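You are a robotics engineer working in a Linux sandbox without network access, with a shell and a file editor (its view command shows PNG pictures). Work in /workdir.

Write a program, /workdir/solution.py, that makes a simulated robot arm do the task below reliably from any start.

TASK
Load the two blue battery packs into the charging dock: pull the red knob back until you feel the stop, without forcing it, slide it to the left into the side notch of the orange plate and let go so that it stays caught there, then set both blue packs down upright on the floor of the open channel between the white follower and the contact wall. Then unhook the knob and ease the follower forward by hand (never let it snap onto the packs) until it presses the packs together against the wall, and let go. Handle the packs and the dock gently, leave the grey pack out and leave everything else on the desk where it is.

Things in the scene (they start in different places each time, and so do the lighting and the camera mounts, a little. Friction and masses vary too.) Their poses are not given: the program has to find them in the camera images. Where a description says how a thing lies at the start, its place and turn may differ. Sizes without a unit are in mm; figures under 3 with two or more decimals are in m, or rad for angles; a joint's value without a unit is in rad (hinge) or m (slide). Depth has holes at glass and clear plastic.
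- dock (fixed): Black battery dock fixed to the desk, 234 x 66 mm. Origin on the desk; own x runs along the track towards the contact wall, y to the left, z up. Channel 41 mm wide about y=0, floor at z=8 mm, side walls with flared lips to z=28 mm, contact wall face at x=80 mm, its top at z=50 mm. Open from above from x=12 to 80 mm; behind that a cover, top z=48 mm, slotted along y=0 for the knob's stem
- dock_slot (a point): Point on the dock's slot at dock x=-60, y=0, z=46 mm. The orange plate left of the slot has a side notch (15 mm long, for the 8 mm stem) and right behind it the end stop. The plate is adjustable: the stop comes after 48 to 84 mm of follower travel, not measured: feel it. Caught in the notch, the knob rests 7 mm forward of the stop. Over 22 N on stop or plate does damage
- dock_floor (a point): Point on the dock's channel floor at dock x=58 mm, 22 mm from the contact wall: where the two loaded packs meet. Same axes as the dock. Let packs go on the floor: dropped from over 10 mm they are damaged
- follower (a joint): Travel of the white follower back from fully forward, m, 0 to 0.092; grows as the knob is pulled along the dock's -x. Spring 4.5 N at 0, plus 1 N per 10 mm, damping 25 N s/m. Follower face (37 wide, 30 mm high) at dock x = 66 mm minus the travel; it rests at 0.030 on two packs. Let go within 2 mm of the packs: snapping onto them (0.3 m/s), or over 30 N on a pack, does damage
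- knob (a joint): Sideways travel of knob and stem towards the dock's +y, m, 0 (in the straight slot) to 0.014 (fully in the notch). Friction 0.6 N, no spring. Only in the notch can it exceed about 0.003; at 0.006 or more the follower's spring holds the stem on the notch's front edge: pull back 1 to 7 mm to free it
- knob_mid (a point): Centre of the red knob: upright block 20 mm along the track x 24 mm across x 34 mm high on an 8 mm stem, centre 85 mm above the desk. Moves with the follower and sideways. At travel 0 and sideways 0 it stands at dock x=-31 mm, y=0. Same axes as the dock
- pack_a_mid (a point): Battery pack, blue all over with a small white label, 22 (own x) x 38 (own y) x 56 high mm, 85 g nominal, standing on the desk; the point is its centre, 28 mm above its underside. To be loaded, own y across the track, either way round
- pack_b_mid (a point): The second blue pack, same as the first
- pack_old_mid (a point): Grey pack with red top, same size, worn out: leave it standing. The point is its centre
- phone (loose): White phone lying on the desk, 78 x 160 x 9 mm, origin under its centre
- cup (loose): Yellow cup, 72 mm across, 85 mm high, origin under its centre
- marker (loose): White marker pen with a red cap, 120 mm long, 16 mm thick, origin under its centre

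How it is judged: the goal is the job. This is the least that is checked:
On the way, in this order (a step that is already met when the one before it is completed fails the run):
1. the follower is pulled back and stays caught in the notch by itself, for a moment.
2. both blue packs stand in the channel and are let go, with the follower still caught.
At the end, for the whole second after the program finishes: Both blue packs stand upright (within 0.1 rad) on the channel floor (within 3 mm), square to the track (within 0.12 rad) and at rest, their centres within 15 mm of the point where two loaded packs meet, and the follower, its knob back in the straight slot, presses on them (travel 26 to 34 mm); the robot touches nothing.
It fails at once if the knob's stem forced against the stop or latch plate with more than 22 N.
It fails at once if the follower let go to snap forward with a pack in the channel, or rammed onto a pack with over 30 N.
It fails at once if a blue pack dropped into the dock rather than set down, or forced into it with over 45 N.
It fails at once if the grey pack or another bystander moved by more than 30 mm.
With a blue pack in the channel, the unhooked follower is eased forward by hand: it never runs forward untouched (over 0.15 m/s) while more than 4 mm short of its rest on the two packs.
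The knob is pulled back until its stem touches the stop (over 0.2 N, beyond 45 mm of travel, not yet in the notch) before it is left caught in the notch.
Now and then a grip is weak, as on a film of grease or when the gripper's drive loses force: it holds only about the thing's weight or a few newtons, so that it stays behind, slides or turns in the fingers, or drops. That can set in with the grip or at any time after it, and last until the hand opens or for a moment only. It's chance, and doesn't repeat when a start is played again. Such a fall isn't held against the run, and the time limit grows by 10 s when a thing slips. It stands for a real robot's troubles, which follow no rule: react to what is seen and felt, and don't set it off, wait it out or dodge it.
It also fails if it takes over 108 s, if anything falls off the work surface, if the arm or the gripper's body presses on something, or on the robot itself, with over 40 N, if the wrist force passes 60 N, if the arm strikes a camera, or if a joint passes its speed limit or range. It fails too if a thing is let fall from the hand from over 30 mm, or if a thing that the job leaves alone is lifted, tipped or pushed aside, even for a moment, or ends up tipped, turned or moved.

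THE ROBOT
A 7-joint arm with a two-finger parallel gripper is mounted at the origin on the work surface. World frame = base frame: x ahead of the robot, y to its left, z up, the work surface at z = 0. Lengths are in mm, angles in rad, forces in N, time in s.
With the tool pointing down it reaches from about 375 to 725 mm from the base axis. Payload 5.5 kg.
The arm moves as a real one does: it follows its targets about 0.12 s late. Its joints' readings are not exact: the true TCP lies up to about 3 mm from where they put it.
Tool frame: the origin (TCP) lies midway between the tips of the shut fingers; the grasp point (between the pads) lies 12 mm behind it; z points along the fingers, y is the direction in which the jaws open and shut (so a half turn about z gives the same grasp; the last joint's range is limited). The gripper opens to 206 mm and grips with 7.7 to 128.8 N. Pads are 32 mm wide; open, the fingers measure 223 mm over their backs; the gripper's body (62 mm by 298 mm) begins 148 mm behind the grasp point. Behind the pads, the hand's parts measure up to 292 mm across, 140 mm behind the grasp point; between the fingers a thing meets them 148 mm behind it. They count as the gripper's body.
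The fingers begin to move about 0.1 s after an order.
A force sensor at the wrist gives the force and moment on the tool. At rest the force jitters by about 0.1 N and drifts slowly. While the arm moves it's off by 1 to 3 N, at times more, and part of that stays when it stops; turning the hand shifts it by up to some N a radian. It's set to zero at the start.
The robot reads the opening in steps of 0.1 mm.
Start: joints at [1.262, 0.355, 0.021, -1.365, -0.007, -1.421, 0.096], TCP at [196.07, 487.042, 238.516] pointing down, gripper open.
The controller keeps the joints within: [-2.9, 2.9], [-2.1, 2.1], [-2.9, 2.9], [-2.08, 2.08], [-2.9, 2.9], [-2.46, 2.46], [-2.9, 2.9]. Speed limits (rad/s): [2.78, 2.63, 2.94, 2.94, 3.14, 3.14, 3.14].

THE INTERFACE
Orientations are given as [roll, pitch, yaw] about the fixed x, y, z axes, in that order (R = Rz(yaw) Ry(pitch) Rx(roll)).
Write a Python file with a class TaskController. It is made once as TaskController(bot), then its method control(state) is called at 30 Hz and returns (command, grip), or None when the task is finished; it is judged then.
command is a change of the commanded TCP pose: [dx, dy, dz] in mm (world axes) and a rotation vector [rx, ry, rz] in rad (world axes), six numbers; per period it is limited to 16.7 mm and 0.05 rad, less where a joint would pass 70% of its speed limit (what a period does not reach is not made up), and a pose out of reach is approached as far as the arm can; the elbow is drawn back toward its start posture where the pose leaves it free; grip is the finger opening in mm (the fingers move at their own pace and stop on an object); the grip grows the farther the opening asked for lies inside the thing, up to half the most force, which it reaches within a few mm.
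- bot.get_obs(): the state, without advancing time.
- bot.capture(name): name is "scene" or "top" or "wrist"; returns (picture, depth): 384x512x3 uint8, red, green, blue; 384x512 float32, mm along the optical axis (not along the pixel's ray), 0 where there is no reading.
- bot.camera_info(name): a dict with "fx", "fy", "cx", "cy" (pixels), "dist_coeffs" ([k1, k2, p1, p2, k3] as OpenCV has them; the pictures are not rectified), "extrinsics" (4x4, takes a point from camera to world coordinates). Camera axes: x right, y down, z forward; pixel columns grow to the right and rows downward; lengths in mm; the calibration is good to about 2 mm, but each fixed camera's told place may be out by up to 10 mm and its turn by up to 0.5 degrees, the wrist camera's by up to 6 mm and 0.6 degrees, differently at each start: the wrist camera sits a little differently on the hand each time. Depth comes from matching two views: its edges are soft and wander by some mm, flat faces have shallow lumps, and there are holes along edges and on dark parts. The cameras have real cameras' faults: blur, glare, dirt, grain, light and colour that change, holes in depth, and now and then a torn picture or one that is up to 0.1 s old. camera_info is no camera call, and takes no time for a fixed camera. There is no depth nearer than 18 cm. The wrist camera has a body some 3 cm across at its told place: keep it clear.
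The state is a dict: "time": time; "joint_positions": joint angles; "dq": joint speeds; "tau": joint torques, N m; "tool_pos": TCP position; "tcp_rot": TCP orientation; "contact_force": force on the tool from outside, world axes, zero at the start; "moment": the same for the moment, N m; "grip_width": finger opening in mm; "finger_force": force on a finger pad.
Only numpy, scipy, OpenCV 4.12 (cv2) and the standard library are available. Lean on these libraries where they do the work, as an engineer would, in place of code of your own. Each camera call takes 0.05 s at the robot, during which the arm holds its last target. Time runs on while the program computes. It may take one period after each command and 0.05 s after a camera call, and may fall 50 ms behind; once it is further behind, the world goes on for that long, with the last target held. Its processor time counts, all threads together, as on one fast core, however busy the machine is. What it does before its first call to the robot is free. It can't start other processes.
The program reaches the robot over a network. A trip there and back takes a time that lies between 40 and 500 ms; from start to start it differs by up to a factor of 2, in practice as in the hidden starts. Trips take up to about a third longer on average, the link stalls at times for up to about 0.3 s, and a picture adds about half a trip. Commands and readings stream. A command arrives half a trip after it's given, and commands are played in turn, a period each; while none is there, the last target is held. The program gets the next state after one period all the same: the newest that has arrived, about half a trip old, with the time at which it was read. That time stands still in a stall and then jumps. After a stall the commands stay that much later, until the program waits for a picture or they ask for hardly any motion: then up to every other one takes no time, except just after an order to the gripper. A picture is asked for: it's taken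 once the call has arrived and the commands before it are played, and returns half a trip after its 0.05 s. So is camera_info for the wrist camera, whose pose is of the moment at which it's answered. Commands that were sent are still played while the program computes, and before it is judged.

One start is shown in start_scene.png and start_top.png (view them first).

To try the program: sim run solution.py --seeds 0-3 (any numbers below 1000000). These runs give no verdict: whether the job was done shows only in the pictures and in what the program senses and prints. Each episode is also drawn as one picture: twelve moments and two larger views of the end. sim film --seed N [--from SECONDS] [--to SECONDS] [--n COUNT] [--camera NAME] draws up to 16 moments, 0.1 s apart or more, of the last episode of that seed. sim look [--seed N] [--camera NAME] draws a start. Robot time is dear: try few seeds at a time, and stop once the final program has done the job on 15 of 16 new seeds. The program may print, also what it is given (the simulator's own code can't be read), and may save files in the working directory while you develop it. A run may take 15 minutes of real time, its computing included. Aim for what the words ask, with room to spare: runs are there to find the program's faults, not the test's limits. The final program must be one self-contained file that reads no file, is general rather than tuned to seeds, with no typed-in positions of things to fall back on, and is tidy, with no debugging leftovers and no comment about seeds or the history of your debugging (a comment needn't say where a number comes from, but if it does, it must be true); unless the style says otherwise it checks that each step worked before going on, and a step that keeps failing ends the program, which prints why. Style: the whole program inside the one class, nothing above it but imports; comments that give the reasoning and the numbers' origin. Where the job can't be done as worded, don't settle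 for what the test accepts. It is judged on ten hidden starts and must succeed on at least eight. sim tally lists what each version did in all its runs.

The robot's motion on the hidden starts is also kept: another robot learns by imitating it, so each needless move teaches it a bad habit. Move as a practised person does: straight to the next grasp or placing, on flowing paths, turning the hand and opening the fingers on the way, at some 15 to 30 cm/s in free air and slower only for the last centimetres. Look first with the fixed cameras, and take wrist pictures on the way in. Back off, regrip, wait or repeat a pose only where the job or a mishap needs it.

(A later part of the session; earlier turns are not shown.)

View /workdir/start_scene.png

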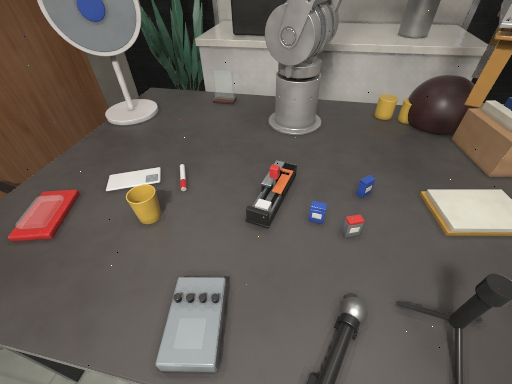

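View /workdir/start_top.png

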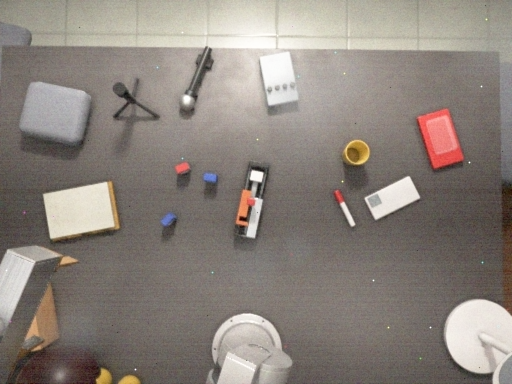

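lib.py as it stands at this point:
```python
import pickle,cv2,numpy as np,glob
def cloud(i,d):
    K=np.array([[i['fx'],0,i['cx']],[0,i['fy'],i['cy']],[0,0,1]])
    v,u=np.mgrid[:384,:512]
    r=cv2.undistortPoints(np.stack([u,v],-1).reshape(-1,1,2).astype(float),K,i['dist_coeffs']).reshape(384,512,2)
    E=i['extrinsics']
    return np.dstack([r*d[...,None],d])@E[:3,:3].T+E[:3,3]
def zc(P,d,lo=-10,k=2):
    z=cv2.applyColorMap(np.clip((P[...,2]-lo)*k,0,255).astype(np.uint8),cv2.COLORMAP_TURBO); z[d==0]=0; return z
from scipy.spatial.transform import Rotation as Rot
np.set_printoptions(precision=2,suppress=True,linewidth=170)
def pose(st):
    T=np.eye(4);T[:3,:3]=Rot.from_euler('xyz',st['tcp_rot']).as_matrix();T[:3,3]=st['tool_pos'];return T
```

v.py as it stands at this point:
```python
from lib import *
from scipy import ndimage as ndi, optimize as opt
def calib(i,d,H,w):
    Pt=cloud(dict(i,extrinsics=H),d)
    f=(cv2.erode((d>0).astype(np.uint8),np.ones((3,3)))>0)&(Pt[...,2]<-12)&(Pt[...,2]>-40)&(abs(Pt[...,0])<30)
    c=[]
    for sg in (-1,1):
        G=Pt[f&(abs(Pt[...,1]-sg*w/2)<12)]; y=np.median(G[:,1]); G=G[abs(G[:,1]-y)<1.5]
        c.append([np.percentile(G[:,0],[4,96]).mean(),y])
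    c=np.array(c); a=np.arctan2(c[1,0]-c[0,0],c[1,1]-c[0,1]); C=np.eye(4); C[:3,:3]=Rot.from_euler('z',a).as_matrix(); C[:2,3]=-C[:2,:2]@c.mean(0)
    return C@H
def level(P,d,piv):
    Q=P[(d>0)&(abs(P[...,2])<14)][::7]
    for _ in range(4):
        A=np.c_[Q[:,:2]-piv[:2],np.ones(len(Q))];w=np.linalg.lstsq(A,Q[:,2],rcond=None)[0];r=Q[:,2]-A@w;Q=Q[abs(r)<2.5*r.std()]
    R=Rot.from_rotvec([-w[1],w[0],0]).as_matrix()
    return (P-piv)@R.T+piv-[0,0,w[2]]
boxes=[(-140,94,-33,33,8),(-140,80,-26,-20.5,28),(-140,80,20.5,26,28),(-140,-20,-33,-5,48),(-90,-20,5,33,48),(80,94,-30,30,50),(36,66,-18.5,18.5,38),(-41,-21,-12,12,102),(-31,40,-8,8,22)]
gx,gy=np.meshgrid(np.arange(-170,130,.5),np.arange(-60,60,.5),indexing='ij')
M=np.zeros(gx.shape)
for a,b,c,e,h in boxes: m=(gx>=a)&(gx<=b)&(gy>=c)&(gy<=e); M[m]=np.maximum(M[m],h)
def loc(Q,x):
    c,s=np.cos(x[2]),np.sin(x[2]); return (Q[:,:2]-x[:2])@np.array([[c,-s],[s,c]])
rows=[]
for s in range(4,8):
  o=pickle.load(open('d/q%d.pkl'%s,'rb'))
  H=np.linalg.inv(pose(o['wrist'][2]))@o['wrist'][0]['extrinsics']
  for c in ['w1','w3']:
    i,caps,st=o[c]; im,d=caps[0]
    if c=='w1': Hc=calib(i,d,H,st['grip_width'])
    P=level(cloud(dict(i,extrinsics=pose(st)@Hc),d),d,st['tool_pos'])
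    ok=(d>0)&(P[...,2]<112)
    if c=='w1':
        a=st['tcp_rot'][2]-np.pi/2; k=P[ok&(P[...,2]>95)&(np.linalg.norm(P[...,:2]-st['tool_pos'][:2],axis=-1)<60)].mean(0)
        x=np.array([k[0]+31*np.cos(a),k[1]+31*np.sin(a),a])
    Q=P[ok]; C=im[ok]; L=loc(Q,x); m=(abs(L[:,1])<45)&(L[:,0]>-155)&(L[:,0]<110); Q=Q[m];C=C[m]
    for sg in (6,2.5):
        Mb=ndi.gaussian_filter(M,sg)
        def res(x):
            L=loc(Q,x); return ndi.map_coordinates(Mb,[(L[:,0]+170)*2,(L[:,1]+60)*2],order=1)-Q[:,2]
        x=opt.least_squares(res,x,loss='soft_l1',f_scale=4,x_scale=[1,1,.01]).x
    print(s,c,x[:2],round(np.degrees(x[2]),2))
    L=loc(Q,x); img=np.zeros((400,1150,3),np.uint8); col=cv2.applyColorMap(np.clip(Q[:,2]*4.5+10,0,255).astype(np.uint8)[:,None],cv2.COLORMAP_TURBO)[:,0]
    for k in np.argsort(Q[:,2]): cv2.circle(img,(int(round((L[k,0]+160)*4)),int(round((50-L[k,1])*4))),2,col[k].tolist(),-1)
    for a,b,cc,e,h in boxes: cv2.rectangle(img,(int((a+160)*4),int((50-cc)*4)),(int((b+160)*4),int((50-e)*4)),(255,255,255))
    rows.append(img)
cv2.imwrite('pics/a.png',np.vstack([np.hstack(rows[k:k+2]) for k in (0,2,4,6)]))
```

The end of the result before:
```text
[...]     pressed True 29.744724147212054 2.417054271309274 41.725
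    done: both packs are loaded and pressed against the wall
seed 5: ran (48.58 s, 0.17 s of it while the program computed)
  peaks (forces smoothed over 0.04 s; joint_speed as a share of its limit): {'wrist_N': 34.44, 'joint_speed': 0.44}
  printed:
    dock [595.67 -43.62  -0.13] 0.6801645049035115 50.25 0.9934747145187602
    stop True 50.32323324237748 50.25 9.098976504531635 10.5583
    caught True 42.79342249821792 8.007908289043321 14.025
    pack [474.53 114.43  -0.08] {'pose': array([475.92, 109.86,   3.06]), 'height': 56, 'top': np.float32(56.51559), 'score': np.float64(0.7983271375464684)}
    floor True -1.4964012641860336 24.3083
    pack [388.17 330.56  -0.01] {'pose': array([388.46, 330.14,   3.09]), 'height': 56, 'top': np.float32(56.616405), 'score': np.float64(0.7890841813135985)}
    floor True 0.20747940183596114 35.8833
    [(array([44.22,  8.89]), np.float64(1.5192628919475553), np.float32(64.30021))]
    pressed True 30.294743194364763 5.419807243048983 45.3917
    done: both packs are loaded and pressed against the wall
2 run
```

```bash
cd /workdir; cat > plot.py <<'E'
from lib import *
import sys
def load(s):
    o=pickle.load(open('d/r%s.pkl'%s,'rb')); L=o['log']; dk=o['dock']
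    R=Rot.from_euler('z',dk[2]).as_matrix()
    t=np.array([l[0]['time'] for l in L]); f=np.array([l[0]['contact_force'] for l in L])@R
    p=(np.array([l[0]['tool_pos'] for l in L])-[dk[0],dk[1],0])@R; c=(np.array([l[1] for l in L])-[dk[0],dk[1],0])@R
    return o,L,t,f,p,c
if __name__=='__main__':
  s=sys.argv[1]; o,L,t,f,p,c=load(s)
  if len(sys.argv)>2:
    a,b=float(sys.argv[2]),float(sys.argv[3]); k=int(sys.argv[4]) if len(sys.argv)>4 else 2
    np.set_printoptions(precision=1,floatmode='fixed')
    for i in np.where((t>=a)&(t<=b))[0][::k]: print('%.2f'%t[i],c[i],p[i],'F',f[i],'g %.1f w %.1f ff %.1f'%(L[i][2],L[i][0]['grip_width'],L[i][0]['finger_force']),L[i][3])
  else:
    W=1900; img=np.full((900,W,3),255,np.uint8); X=(t/t[-1]*(W-40)+30)
    def pl(y,y0,k,col): cv2.polylines(img,[np.c_[X,y0-y*k].astype(np.int32)],False,col,1)
    for v in range(-30,61,10): cv2.line(img,(0,400-v*6),(W,400-v*6),(220,220,220)); cv2.putText(img,str(v),(0,400-v*6),0,.4,(0,0,0))
    for v in range(0,int(t[-1])+1,2): x=int(v/t[-1]*(W-40)+30); cv2.line(img,(x,0),(x,900),(230,230,230)); cv2.putText(img,str(v),(x,595),0,.4,(0,0,0))
    for j,col in enumerate([(0,0,255),(0,160,0),(255,0,0)]): pl(f[:,j],400,6,col)
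    pl(np.array([l[0]['finger_force'] for l in L]),400,6,(0,0,0))
    pl(np.array([l[0]['grip_width'] for l in L]),890,2,(200,0,200)); pl(p[:,2],890,1.5,(255,0,0))
    pl(np.r_[0,np.linalg.norm(np.diff(c,axis=0),axis=1)*30],890,1,(0,120,255))
    cv2.imwrite('pics/a.png',img)
E
python3 plot.py 4; python3 plot.py 4 6.3 14.2;  python3 plot.py 4 21 24
```

View /workdir/pics/a.png

```text
6.33 [-56.5   0.3  76.0] [-32.9   0.5  74.7] F [  6.0  -0.5 -19.0] g 17.0 w 19.7 ff 64.4 latch/move
6.40 [-61.2   0.4  76.0] [-33.5   0.5  74.7] F [  6.7   0.7 -19.0] g 17.0 w 19.7 ff 64.4 latch/move
6.46 [-65.8   0.5  76.0] [-34.6   0.2  74.7] F [  6.7   7.4 -19.6] g 17.0 w 19.7 ff 64.4 latch/move
6.53 [-70.5   0.5  76.0] [-37.1  -0.2  74.7] F [  8.3  15.3 -21.8] g 17.0 w 19.7 ff 64.4 latch/move
6.59 [-75.2   0.6  76.0] [-40.5  -0.0  74.6] F [  8.4  11.2 -20.9] g 17.0 w 19.7 ff 64.4 latch/move
6.66 [-79.8   0.7  76.0] [-45.6   0.4  74.6] F [  8.9   2.5 -17.1] g 17.0 w 19.7 ff 64.4 latch/move
6.73 [-84.5   0.7  76.0] [-51.3   0.3  74.6] F [  9.0   5.3 -20.4] g 17.0 w 19.7 ff 64.4 latch/move
6.79 [-89.2   0.8  76.0] [-55.2   0.3  74.7] F [  9.5   5.4 -23.4] g 17.0 w 19.7 ff 64.4 latch/move
6.86 [-93.8   0.8  76.0] [-59.9   0.3  74.7] F [ 10.0   5.1 -23.1] g 17.0 w 19.7 ff 64.4 latch/move
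6.92 [-98.2   0.9  76.0] [-64.4   0.3  74.7] F [ 10.9   5.0 -24.0] g 17.0 w 19.7 ff 64.4 latch/move
6.99 [-101.6    1.0   76.0] [-69.0   0.3  74.7] F [ 11.8   4.7 -25.0] g 17.0 w 19.7 ff 64.4 latch/move
7.06 [-103.7    1.0   76.0] [-73.6   0.4  74.7] F [ 11.6   4.1 -25.4] g 17.0 w 19.7 ff 64.4 latch/move
7.13 [-104.6    1.0   76.0] [-78.8   0.4  74.7] F [ 12.5   3.9 -27.2] g 17.0 w 19.7 ff 64.4 latch/move
7.19 [-104.7    1.0   76.0] [-82.8   0.4  74.7] F [ 12.8   3.6 -27.8] g 17.0 w 19.7 ff 64.4 latch/move
7.26 [-104.7    1.0   76.0] [-87.4   0.4  74.7] F [ 12.9   3.8 -28.3] g 17.0 w 19.7 ff 64.4 latch/settle
7.33 [-104.7    1.0   76.0] [-91.9   0.4  74.7] F [ 13.8   4.0 -29.1] g 17.0 w 19.7 ff 64.4 latch/settle
7.39 [-104.7    1.0   76.0] [-96.3   0.5  74.7] F [ 13.3   3.5 -30.3] g 17.0 w 19.7 ff 64.4 latch/settle
7.46 [-104.7    1.0   76.0] [-99.9   0.5  74.8] F [ 12.8   3.7 -31.0] g 17.0 w 19.7 ff 64.4 latch/settle
7.53 [-104.7    1.0   76.0] [-102.3    0.5   74.8] F [ 12.6   3.2 -32.1] g 17.0 w 19.7 ff 64.4 latch/settle
7.59 [-104.9    1.0   76.0] [-103.3    0.5   74.8] F [ 12.1   2.6 -32.8] g 17.0 w 19.7 ff 64.4 latch/creep
7.66 [-105.1    1.0   76.0] [-103.3    0.5   74.8] F [ 11.9   3.0 -32.1] g 17.0 w 19.7 ff 64.4 latch/creep
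7.72 [-105.4    1.0   76.0] [-103.3    0.5   74.8] F [ 11.8   3.0 -32.5] g 17.0 w 19.7 ff 64.4 latch/creep
7.80 [-105.7    1.0   76.0] [-103.3    0.5   74.8] F [ 11.9   3.2 -32.4] g 17.0 w 19.7 ff 64.4 latch/creep
7.86 [-105.9    1.0   76.0] [-103.4    0.5   74.8] F [ 12.0   3.2 -32.4] g 17.0 w 19.7 ff 64.4 latch/creep
7.92 [-106.2    1.0   76.0] [-103.3    0.5   74.7] F [ 11.9   3.2 -29.1] g 17.0 w 19.7 ff 64.4 latch/creep
7.99 [-106.5    1.0   76.0] [-103.4    0.5   74.8] F [ 12.7   3.7 -31.9] g 17.0 w 19.7 ff 64.4 latch/creep
8.07 [-106.7    1.0   76.0] [-103.6    0.4   74.8] F [ 12.8   5.1 -32.6] g 17.0 w 19.7 ff 64.4 latch/creep
8.12 [-107.0    1.0   76.0] [-103.8    0.4   74.8] F [ 12.9   6.3 -32.7] g 17.0 w 19.7 ff 64.4 latch/creep
8.20 [-107.3    1.0   76.0] [-103.9    0.3   74.8] F [ 13.0   7.8 -33.9] g 17.0 w 19.7 ff 64.4 latch/creep
8.26 [-107.5    1.0   76.0] [-104.1    0.3   74.8] F [ 13.0   9.1 -34.1] g 17.0 w 19.7 ff 64.4 latch/creep
8.33 [-107.8    1.0   76.0] [-104.3    0.3   74.8] F [ 12.9   9.2 -34.3] g 17.0 w 19.7 ff 64.4 latch/creep
8.40 [-108.1    1.0   76.0] [-104.6    0.3   74.8] F [ 12.9   8.1 -33.9] g 17.0 w 19.7 ff 64.4 latch/creep
8.46 [-108.3    1.0   76.0] [-104.9    0.3   74.8] F [ 12.8   7.6 -33.5] g 17.0 w 19.7 ff 64.4 latch/creep
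8.53 [-108.6    1.0   76.0] [-105.2    0.3   74.8] F [ 13.1   7.4 -33.8] g 17.0 w 19.7 ff 64.4 latch/creep
8.60 [-108.9    1.0   76.0] [-105.5    0.3   74.8] F [ 13.2   7.1 -33.8] g 17.0 w 19.7 ff 64.4 latch/creep
8.66 [-109.1    1.0   76.0] [-105.7    0.3   74.8] F [ 13.4   6.9 -33.6] g 17.0 w 19.7 ff 64.4 latch/creep
8.73 [-109.4    1.0   76.0] [-106.0    0.4   74.8] F [ 13.3   6.7 -33.6] g 17.0 w 19.7 ff 64.4 latch/creep
8.79 [-109.7    1.0   76.0] [-106.3    0.4   74.8] F [ 13.3   6.4 -33.5] g 17.0 w 19.7 ff 64.4 latch/creep
8.86 [-109.9    1.0   76.0] [-106.5    0.4   74.8] F [ 13.4   5.9 -33.5] g 17.0 w 19.7 ff 64.4 latch/creep
8.93 [-110.2    1.0   76.0] [-106.8    0.4   74.8] F [ 13.4   5.9 -33.1] g 17.0 w 19.7 ff 64.4 latch/creep
9.00 [-110.5    1.0   76.0] [-107.1    0.4   74.8] F [ 13.6   5.6 -33.2] g 17.0 w 19.7 ff 64.4 latch/creep
9.06 [-110.7    1.0   76.0] [-107.4    0.4   74.8] F [ 13.3   5.4 -32.9] g 17.0 w 19.7 ff 64.4 latch/creep
9.13 [-111.0    1.0   76.0] [-107.7    0.4   74.8] F [ 13.6   5.2 -32.7] g 17.0 w 19.7 ff 64.4 latch/creep
9.19 [-111.3    1.0   76.0] [-107.9    0.4   74.8] F [ 13.3   4.8 -32.6] g 17.0 w 19.7 ff 64.4 latch/creep
9.27 [-111.5    1.0   76.0] [-108.2    0.4   74.8] F [ 13.5   4.5 -32.5] g 17.0 w 19.7 ff 64.4 latch/creep
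9.33 [-111.8    1.0   76.0] [-108.5    0.5   74.8] F [ 13.6   4.3 -32.2] g 17.0 w 19.7 ff 64.4 latch/creep
9.39 [-112.1    1.0   76.0] [-108.8    0.5   74.8] F [ 13.5   3.9 -32.1] g 17.0 w 19.7 ff 64.4 latch/creep
9.46 [-112.3    1.0   76.0] [-109.0    0.5   74.8] F [ 13.4   3.4 -31.9] g 17.0 w 19.7 ff 64.4 latch/creep
9.53 [-112.6    1.0   76.0] [-109.3    0.5   74.8] F [ 13.5   3.2 -31.6] g 17.0 w 19.7 ff 64.4 latch/creep
9.60 [-112.9    1.0   76.0] [-109.6    0.5   74.8] F [ 13.5   2.8 -31.7] g 17.0 w 19.7 ff 64.4 latch/creep
9.67 [-113.1    1.0   76.0] [-109.9    0.5   74.8] F [ 13.9   2.5 -31.4] g 17.0 w 19.7 ff 64.4 latch/creep
9.72 [-113.4    1.0   76.0] [-110.2    0.5   74.8] F [ 13.7   2.1 -31.7] g 17.0 w 19.7 ff 64.4 latch/creep
9.79 [-113.7    1.0   76.0] [-110.3    0.6   74.8] F [ 15.6   0.7 -32.7] g 17.0 w 19.7 ff 64.4 latch/creep
9.86 [-113.6    1.0   76.0] [-110.4    0.6   74.8] F [ 17.1  -0.5 -33.8] g 17.0 w 19.7 ff 64.4 latch/move
9.93 [-113.0    1.0   76.0] [-110.4    0.7   74.8] F [ 18.4  -1.4 -34.8] g 17.0 w 19.7 ff 64.4 latch/move
9.99 [-111.6    1.0   76.0] [-110.5    0.6   74.8] F [ 19.1  -0.1 -36.5] g 17.0 w 19.7 ff 64.4 latch/move
10.07 [-109.9    1.0   76.0] [-110.5    0.6   74.8] F [ 19.6   0.1 -37.8] g 17.0 w 19.7 ff 64.4 latch/move
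10.13 [-108.3    1.0   76.0] [-110.5    0.6   74.8] F [ 19.6   0.1 -37.5] g 17.0 w 19.7 ff 64.4 latch/move
10.19 [-107.2    1.6   76.0] [-110.5    0.6   74.8] F [ 19.6   0.1 -37.6] g 17.0 w 19.7 ff 64.4 latch/move
10.27 [-106.9    2.9   76.0] [-110.3    0.7   74.9] F [ 13.5  -1.0 -43.8] g 17.0 w 19.7 ff 64.5 latch/move
10.32 [-106.8    4.6   76.0] [-109.5    1.0   75.1] F [ 11.8  -0.9 -58.1] g 17.0 w 19.7 ff 64.6 latch/move
10.39 [-106.8    6.2   76.0] [-108.6    1.4   75.1] F [ 11.8  -0.8 -55.0] g 17.0 w 19.7 ff 64.5 latch/move
10.46 [-106.8    7.9   76.0] [-107.6    1.8   75.1] F [ 11.6  -0.7 -54.9] g 17.0 w 19.7 ff 64.5 latch/move
10.53 [-106.8    9.6   76.0] [-106.7    2.2   75.1] F [ 11.7  -0.6 -56.4] g 17.0 w 19.7 ff 64.6 latch/move
10.59 [-106.8   11.1   76.0] [-106.3    2.3   75.1] F [ 11.7  -0.6 -55.3] g 17.0 w 19.7 ff 64.6 latch/move
10.66 [-106.8   11.9   76.0] [-106.2    2.8   75.1] F [ 12.0  -1.0 -55.5] g 17.0 w 19.7 ff 64.5 latch/move
10.72 [-106.8   12.0   76.0] [-106.2    4.1   75.1] F [ 11.8  -1.1 -55.9] g 17.0 w 19.7 ff 64.5 latch/move
10.79 [-106.8   12.0   76.0] [-106.2    6.0   75.1] F [ 12.3  -0.8 -56.1] g 17.0 w 19.7 ff 64.5 latch/settle
10.87 [-106.8   12.0   76.0] [-106.2    7.8   75.1] F [ 11.8  -0.2 -55.4] g 17.0 w 19.7 ff 64.5 latch/settle
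10.93 [-106.8   12.0   76.0] [-106.2    8.7   75.1] F [ 12.1   0.1 -55.4] g 17.0 w 19.7 ff 64.5 latch/settle
10.99 [-106.8   12.0   76.0] [-106.2    9.0   75.1] F [ 12.2   0.2 -55.1] g 17.0 w 19.7 ff 64.5 latch/settle
11.07 [-106.8   12.0   76.0] [-106.2    9.0   75.1] F [ 12.4  -0.0 -55.0] g 17.0 w 19.7 ff 64.5 latch/settle
11.12 [-106.8   12.0   76.0] [-106.2    9.0   75.1] F [ 12.4  -0.2 -55.2] g 17.0 w 19.7 ff 64.5 latch/settle
11.20 [-106.8   12.0   76.0] [-106.2    9.0   75.1] F [ 12.3  -0.0 -55.4] g 17.0 w 19.7 ff 64.5 latch/settle
11.26 [-106.8   12.0   76.0] [-106.2    9.0   75.1] F [ 12.3  -0.1 -54.9] g 17.0 w 19.7 ff 64.5 latch/settle
11.32 [-106.8   12.0   76.0] [-106.2    9.0   75.1] F [ 12.3  -0.1 -55.2] g 17.0 w 19.7 ff 64.5 latch/settle
11.40 [-106.8   12.0   76.0] [-106.2    9.0   75.1] F [ 12.3  -0.0 -55.2] g 17.0 w 19.7 ff 64.5 latch/settle
11.46 [-106.8   12.0   76.0] [-106.2    9.0   75.1] F [ 12.3  -0.1 -55.1] g 17.0 w 19.7 ff 64.5 latch/settle
11.53 [-106.8   12.0   76.0] [-106.2    9.0   75.1] F [ 12.2   0.1 -55.3] g 17.0 w 19.7 ff 64.5 latch/settle
11.59 [-106.8   12.0   76.0] [-106.2    9.0   75.1] F [ 12.2  -0.0 -55.1] g 17.0 w 19.7 ff 64.5 latch/settle
11.67 [-106.8   12.0   76.0] [-106.2    9.0   75.1] F [ 12.3   0.2 -55.2] g 17.0 w 19.7 ff 64.5 latch/settle
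11.73 [-106.8   12.0   76.0] [-106.2    9.0   75.1] F [ 12.4   0.0 -55.2] g 17.0 w 19.7 ff 64.5 latch/settle
11.79 [-106.8   12.0   76.0] [-106.2    9.0   75.1] F [ 12.2  -0.0 -55.2] g 17.0 w 19.7 ff 64.5 latch/settle
11.86 [-106.8   12.0   76.0] [-106.2    9.0   75.1] F [ 12.4   0.1 -55.1] g 17.0 w 19.7 ff 64.5 latch/settle
11.93 [-106.8   12.0   76.0] [-106.2    9.0   75.1] F [ 12.2   0.0 -54.9] g 17.0 w 19.7 ff 64.5 latch/settle
11.99 [-106.8   12.0   76.0] [-106.2    9.0   75.1] F [ 12.3  -0.0 -55.2] g 17.0 w 19.7 ff 64.5 latch/settle
12.07 [-106.8   12.0   76.0] [-106.2    9.1   75.1] F [ 12.5   0.0 -54.7] g 17.0 w 19.7 ff 64.5 latch/settle
12.12 [-106.8   12.0   76.0] [-106.2    9.3   75.1] F [ 12.7  -0.0 -53.9] g 17.0 w 19.7 ff 64.5 latch/settle
12.19 [-106.8   12.0   76.0] [-106.2    9.4   75.0] F [ 12.9  -0.0 -53.2] g 17.0 w 19.7 ff 64.5 latch/settle
12.26 [-106.6   12.0   76.0] [-106.2    9.4   75.0] F [ 13.0   0.2 -53.0] g 17.0 w 19.7 ff 64.5 latch/creep
12.32 [-106.2   12.0   76.0] [-106.2    9.4   75.0] F [ 13.0  -0.1 -53.0] g 17.0 w 19.7 ff 64.5 latch/creep
12.39 [-105.8   12.0   76.0] [-106.2    9.4   75.0] F [ 13.0  -0.1 -53.0] g 17.0 w 19.7 ff 64.5 latch/creep
12.46 [-105.4   12.0   76.0] [-106.2    9.4   75.0] F [ 13.1  -0.1 -53.0] g 17.0 w 19.7 ff 64.5 latch/creep
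12.53 [-105.0   12.0   76.0] [-106.1    9.4   75.1] F [ 12.4   0.0 -56.4] g 17.0 w 19.7 ff 64.5 latch/creep
12.59 [-104.6   12.0   76.0] [-106.1    9.6   75.1] F [ 11.8  -0.0 -54.9] g 17.0 w 19.7 ff 64.5 latch/creep
12.66 [-104.2   12.0   76.0] [-105.8   10.0   75.1] F [ 11.7   0.1 -53.5] g 17.0 w 19.7 ff 64.5 latch/creep
12.72 [-103.8   12.0   76.0] [-105.5   10.4   75.1] F [ 11.7  -0.0 -54.4] g 17.0 w 19.7 ff 64.5 latch/creep
12.79 [-103.4   12.0   76.0] [-105.1   10.7   75.1] F [ 12.0  -0.4 -53.7] g 17.0 w 19.7 ff 64.5 latch/creep
12.87 [-103.0   12.0   76.0] [-104.8   11.0   75.1] F [ 11.8  -0.5 -53.5] g 17.0 w 19.7 ff 64.5 latch/creep
12.93 [-102.6   12.0   76.0] [-104.5   11.3   75.1] F [ 11.4  -0.5 -53.3] g 17.0 w 19.7 ff 64.5 latch/creep
12.99 [-102.2   12.0   76.0] [-104.2   11.5   75.1] F [ 11.7  -0.4 -53.2] g 17.0 w 19.7 ff 64.5 latch/creep
13.06 [-101.8   12.0   76.0] [-103.9   11.8   75.1] F [ 11.2  -0.6 -53.2] g 17.0 w 19.7 ff 64.5 latch/creep
13.12 [-101.4   12.0   76.0] [-103.6   12.2   75.1] F [ 11.6  -0.4 -53.1] g 17.0 w 19.7 ff 64.5 latch/creep
13.19 [-101.0   12.0   76.0] [-103.3   12.5   75.1] F [ 11.3  -0.4 -52.8] g 17.0 w 19.7 ff 64.5 latch/creep
13.26 [-100.6   12.0   76.0] [-103.0   12.6   75.1] F [ 11.0  -0.2 -53.2] g 17.0 w 19.7 ff 64.5 latch/creep
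13.32 [-100.2   12.0   76.0] [-102.9   12.6   75.0] F [  9.1  -0.2 -49.6] g 17.0 w 19.7 ff 64.5 latch/creep
13.40 [-100.2   12.0   76.0] [-102.8   12.6   75.0] F [  7.1   0.3 -47.8] g 44.0 w 19.7 ff 64.5 latch/fingers
13.46 [-100.2   12.0   76.0] [-102.7   12.6   75.0] F [  5.6   0.6 -46.4] g 44.0 w 19.7 ff 64.5 latch/fingers
13.53 [-100.2   12.0   76.0] [-102.7   12.6   75.0] F [  4.6   0.9 -45.8] g 44.0 w 19.7 ff 64.5 latch/fingers
13.59 [-100.2   12.0   76.0] [-102.5   12.6   75.3] F [ 0.0  0.4 -1.5] g 44.0 w 20.7 ff 0.2 latch/fingers
13.66 [-100.2   12.0   76.0] [-100.8   12.5   76.7] F [-0.9  0.0 -0.2] g 44.0 w 31.9 ff 0.0 latch/fingers
13.72 [-100.2   12.0   76.0] [-98.4  13.3  78.1] F [1.2 0.4 0.7] g 44.0 w 41.0 ff 0.0 latch/fingers
13.80 [-100.2   12.0   76.0] [-97.6  13.6  78.6] F [0.8 0.3 0.3] g 44.0 w 43.4 ff 0.0 latch/fingers
13.87 [-100.2   12.0   76.0] [-98.0  13.4  78.2] F [ 0.5  0.1 -0.4] g 44.0 w 43.8 ff 0.0 latch/fingers
13.93 [-100.2   12.0   76.0] [-98.4  13.3  77.8] F [0.6 0.2 0.0] g 44.0 w 44.0 ff 0.0 load/move
14.00 [-100.3   12.0   76.8] [-98.7  13.1  77.4] F [0.6 0.4 0.1] g 44.0 w 44.0 ff 0.0 load/move
14.06 [-100.5   12.0   79.6] [-98.9  13.1  77.1] F [ 0.4  0.2 -0.0] g 44.0 w 44.0 ff 0.0 load/move
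14.12 [-100.8   12.0   85.4] [-99.0  13.0  77.0] F [ 0.5  0.2 -0.0] g 44.0 w 44.0 ff 0.0 load/move
14.20 [-101.3   12.0   93.7] [-99.4  12.8  77.0] F [ 0.9 -0.0  0.2] g 44.0 w 44.0 ff 0.0 load/move
21.00 [60.4  0.0 58.9] [59.1  0.1 70.0] F [-0.8  2.9 -1.7] g 36.0 w 37.8 ff 64.4 load/move
21.07 [60.4  0.0 56.2] [59.4  0.2 65.9] F [-0.5  2.9 -1.1] g 36.0 w 37.8 ff 64.4 load/move
21.14 [60.4  0.0 53.5] [60.1  0.3 63.5] F [-0.6  2.9 -0.5] g 36.0 w 37.8 ff 64.4 load/move
21.20 [60.4  0.0 50.9] [60.7  0.5 61.7] F [ 0.0  2.8 -0.5] g 36.0 w 37.8 ff 64.4 load/move
21.27 [60.4  0.0 48.4] [61.1  0.5 59.2] F [-0.4  3.0 -0.4] g 36.0 w 37.8 ff 64.4 load/move
21.33 [60.4  0.0 46.6] [61.0  0.5 56.9] F [-0.4  2.7 -0.8] g 36.0 w 37.8 ff 64.4 load/move
21.40 [60.4  0.0 45.5] [60.8  0.4 54.0] F [-0.5  1.9  2.8] g 36.0 w 37.8 ff 64.4 load/move
21.48 [60.4  0.0 45.1] [60.9 -0.2 51.2] F [ 0.3 -0.4  1.2] g 36.0 w 37.8 ff 64.4 load/move
21.54 [60.4  0.0 45.0] [60.6 -0.3 48.6] F [-0.4  0.4  0.3] g 36.0 w 37.8 ff 64.4 load/move
21.61 [60.4  0.0 44.8] [60.2 -0.3 46.5] F [-0.3  0.4  0.2] g 36.0 w 37.8 ff 64.4 load/creep
21.68 [60.4  0.0 44.4] [60.0 -0.3 45.3] F [-0.1  0.3  0.8] g 36.0 w 37.8 ff 64.4 load/creep
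21.73 [60.4  0.0 44.0] [60.0 -0.2 45.0] F [-0.4 -0.3  1.4] g 36.0 w 37.8 ff 64.4 load/creep
21.80 [60.4  0.0 43.6] [60.1 -0.2 44.9] F [-1.3 -0.8  2.0] g 36.0 w 37.8 ff 64.4 load/creep
21.87 [60.4  0.0 43.2] [60.2 -0.2 44.7] F [-1.4 -1.3  2.1] g 36.0 w 37.8 ff 64.4 load/creep
21.93 [60.4  0.0 42.8] [60.4 -0.2 44.4] F [-0.9 -1.9  2.7] g 36.0 w 37.8 ff 64.4 load/creep
22.01 [60.4  0.0 42.4] [60.5 -0.2 44.0] F [-0.3 -1.8  2.4] g 36.0 w 37.8 ff 64.4 load/creep
22.07 [60.4  0.0 42.0] [60.5 -0.2 43.6] F [-0.0 -2.1  2.6] g 36.0 w 37.8 ff 64.4 load/creep
22.13 [60.4  0.0 41.6] [60.6 -0.2 43.3] F [-0.3 -2.3  2.6] g 36.0 w 37.8 ff 64.4 load/creep
22.20 [60.4  0.0 41.2] [60.6 -0.2 42.9] F [-0.2 -2.3  2.6] g 36.0 w 37.8 ff 64.4 load/creep
22.27 [60.4  0.0 40.8] [60.6 -0.2 42.6] F [-0.2 -2.2  2.3] g 36.0 w 37.8 ff 64.4 load/creep
22.33 [60.4  0.0 40.4] [60.6 -0.2 42.3] F [-0.2 -2.2  2.5] g 36.0 w 37.8 ff 64.4 load/creep
22.40 [60.4  0.0 40.0] [60.7 -0.2 42.0] F [-0.2 -2.1  2.7] g 36.0 w 37.8 ff 64.4 load/creep
22.47 [60.4  0.0 39.6] [60.7 -0.2 41.7] F [-0.4 -2.2  2.6] g 36.0 w 37.8 ff 64.4 load/creep
22.54 [60.4  0.0 39.2] [60.7 -0.2 41.3] F [-0.4 -2.1  2.6] g 36.0 w 37.8 ff 64.4 load/creep
22.60 [60.4  0.0 38.8] [60.8 -0.2 41.0] F [-0.4 -2.4  2.6] g 36.0 w 37.8 ff 64.4 load/creep
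22.68 [60.4  0.0 38.4] [60.8 -0.2 40.7] F [-0.3 -2.5  2.5] g 36.0 w 37.8 ff 64.4 load/creep
22.73 [60.4  0.0 38.0] [60.8 -0.2 40.4] F [-0.4 -2.6  2.8] g 36.0 w 37.8 ff 64.4 load/creep
22.80 [60.4  0.0 37.6] [60.9 -0.2 40.2] F [-0.7 -2.6  2.8] g 36.0 w 37.8 ff 64.4 load/creep
22.87 [60.4  0.0 37.2] [60.9 -0.2 39.9] F [-0.5 -2.6  2.8] g 36.0 w 37.8 ff 64.4 load/creep
22.93 [60.4  0.0 36.8] [61.0 -0.2 39.6] F [-0.4 -2.8  2.5] g 36.0 w 37.8 ff 64.4 load/creep
23.01 [60.4  0.0 36.6] [61.0 -0.2 39.3] F [-0.8 -2.4  5.1] g 54.0 w 37.8 ff 64.4 load/fingers
23.07 [60.4  0.0 36.6] [61.1 -0.2 39.2] F [-3.7 -1.4 20.3] g 54.0 w 37.8 ff 64.4 load/fingers
23.13 [60.4  0.0 36.6] [61.2 -0.2 39.2] F [-6.0 -1.6 23.8] g 54.0 w 37.8 ff 64.4 load/fingers
23.20 [60.4  0.0 36.6] [61.2 -0.2 39.1] F [-7.2 -0.9 32.9] g 54.0 w 37.8 ff 64.4 load/fingers
23.27 [60.4  0.0 36.6] [61.7  0.5 38.7] F [2.1 2.9 2.7] g 54.0 w 43.2 ff 0.0 load/fingers
23.34 [60.4  0.0 36.6] [61.5  1.5 37.9] F [-0.5  2.9 -0.1] g 54.0 w 51.7 ff 0.0 load/fingers
23.41 [60.4  0.0 36.6] [60.8  1.8 37.4] F [-0.3  2.7 -0.1] g 54.0 w 53.5 ff 0.0 load/fingers
23.47 [60.4  0.0 36.6] [60.6  1.7 37.2] F [-0.4  2.7  0.0] g 54.0 w 53.8 ff 0.0 load/move
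23.54 [60.4  0.0 36.9] [60.8  1.1 37.2] F [-0.1  2.6 -0.1] g 54.0 w 53.9 ff 0.0 load/move
23.60 [60.4  0.0 38.5] [60.9  0.9 37.2] F [ 0.1  2.6 -0.1] g 54.0 w 53.9 ff 0.0 load/move
23.67 [60.4  0.0 42.7] [60.9  0.7 37.1] F [-0.2  2.6 -0.0] g 54.0 w 53.9 ff 0.0 load/move
23.73 [60.4  0.0 49.9] [60.9  0.6 37.0] F [-0.1  2.5  0.3] g 54.0 w 53.9 ff 0.0 load/move
23.80 [60.4  0.0 59.1] [60.9  0.7 37.0] F [-0.2  2.5  0.3] g 54.0 w 53.9 ff 0.0 load/move
23.87 [60.4  0.0 69.1] [60.5  0.6 36.9] F [1.7 3.2 0.0] g 54.0 w 53.9 ff 0.0 load/move
23.93 [60.2  0.1 79.0] [57.0 -0.3 38.2] F [-0.7  2.1 -2.9] g 54.0 w 53.9 ff 0.0 load/move
```

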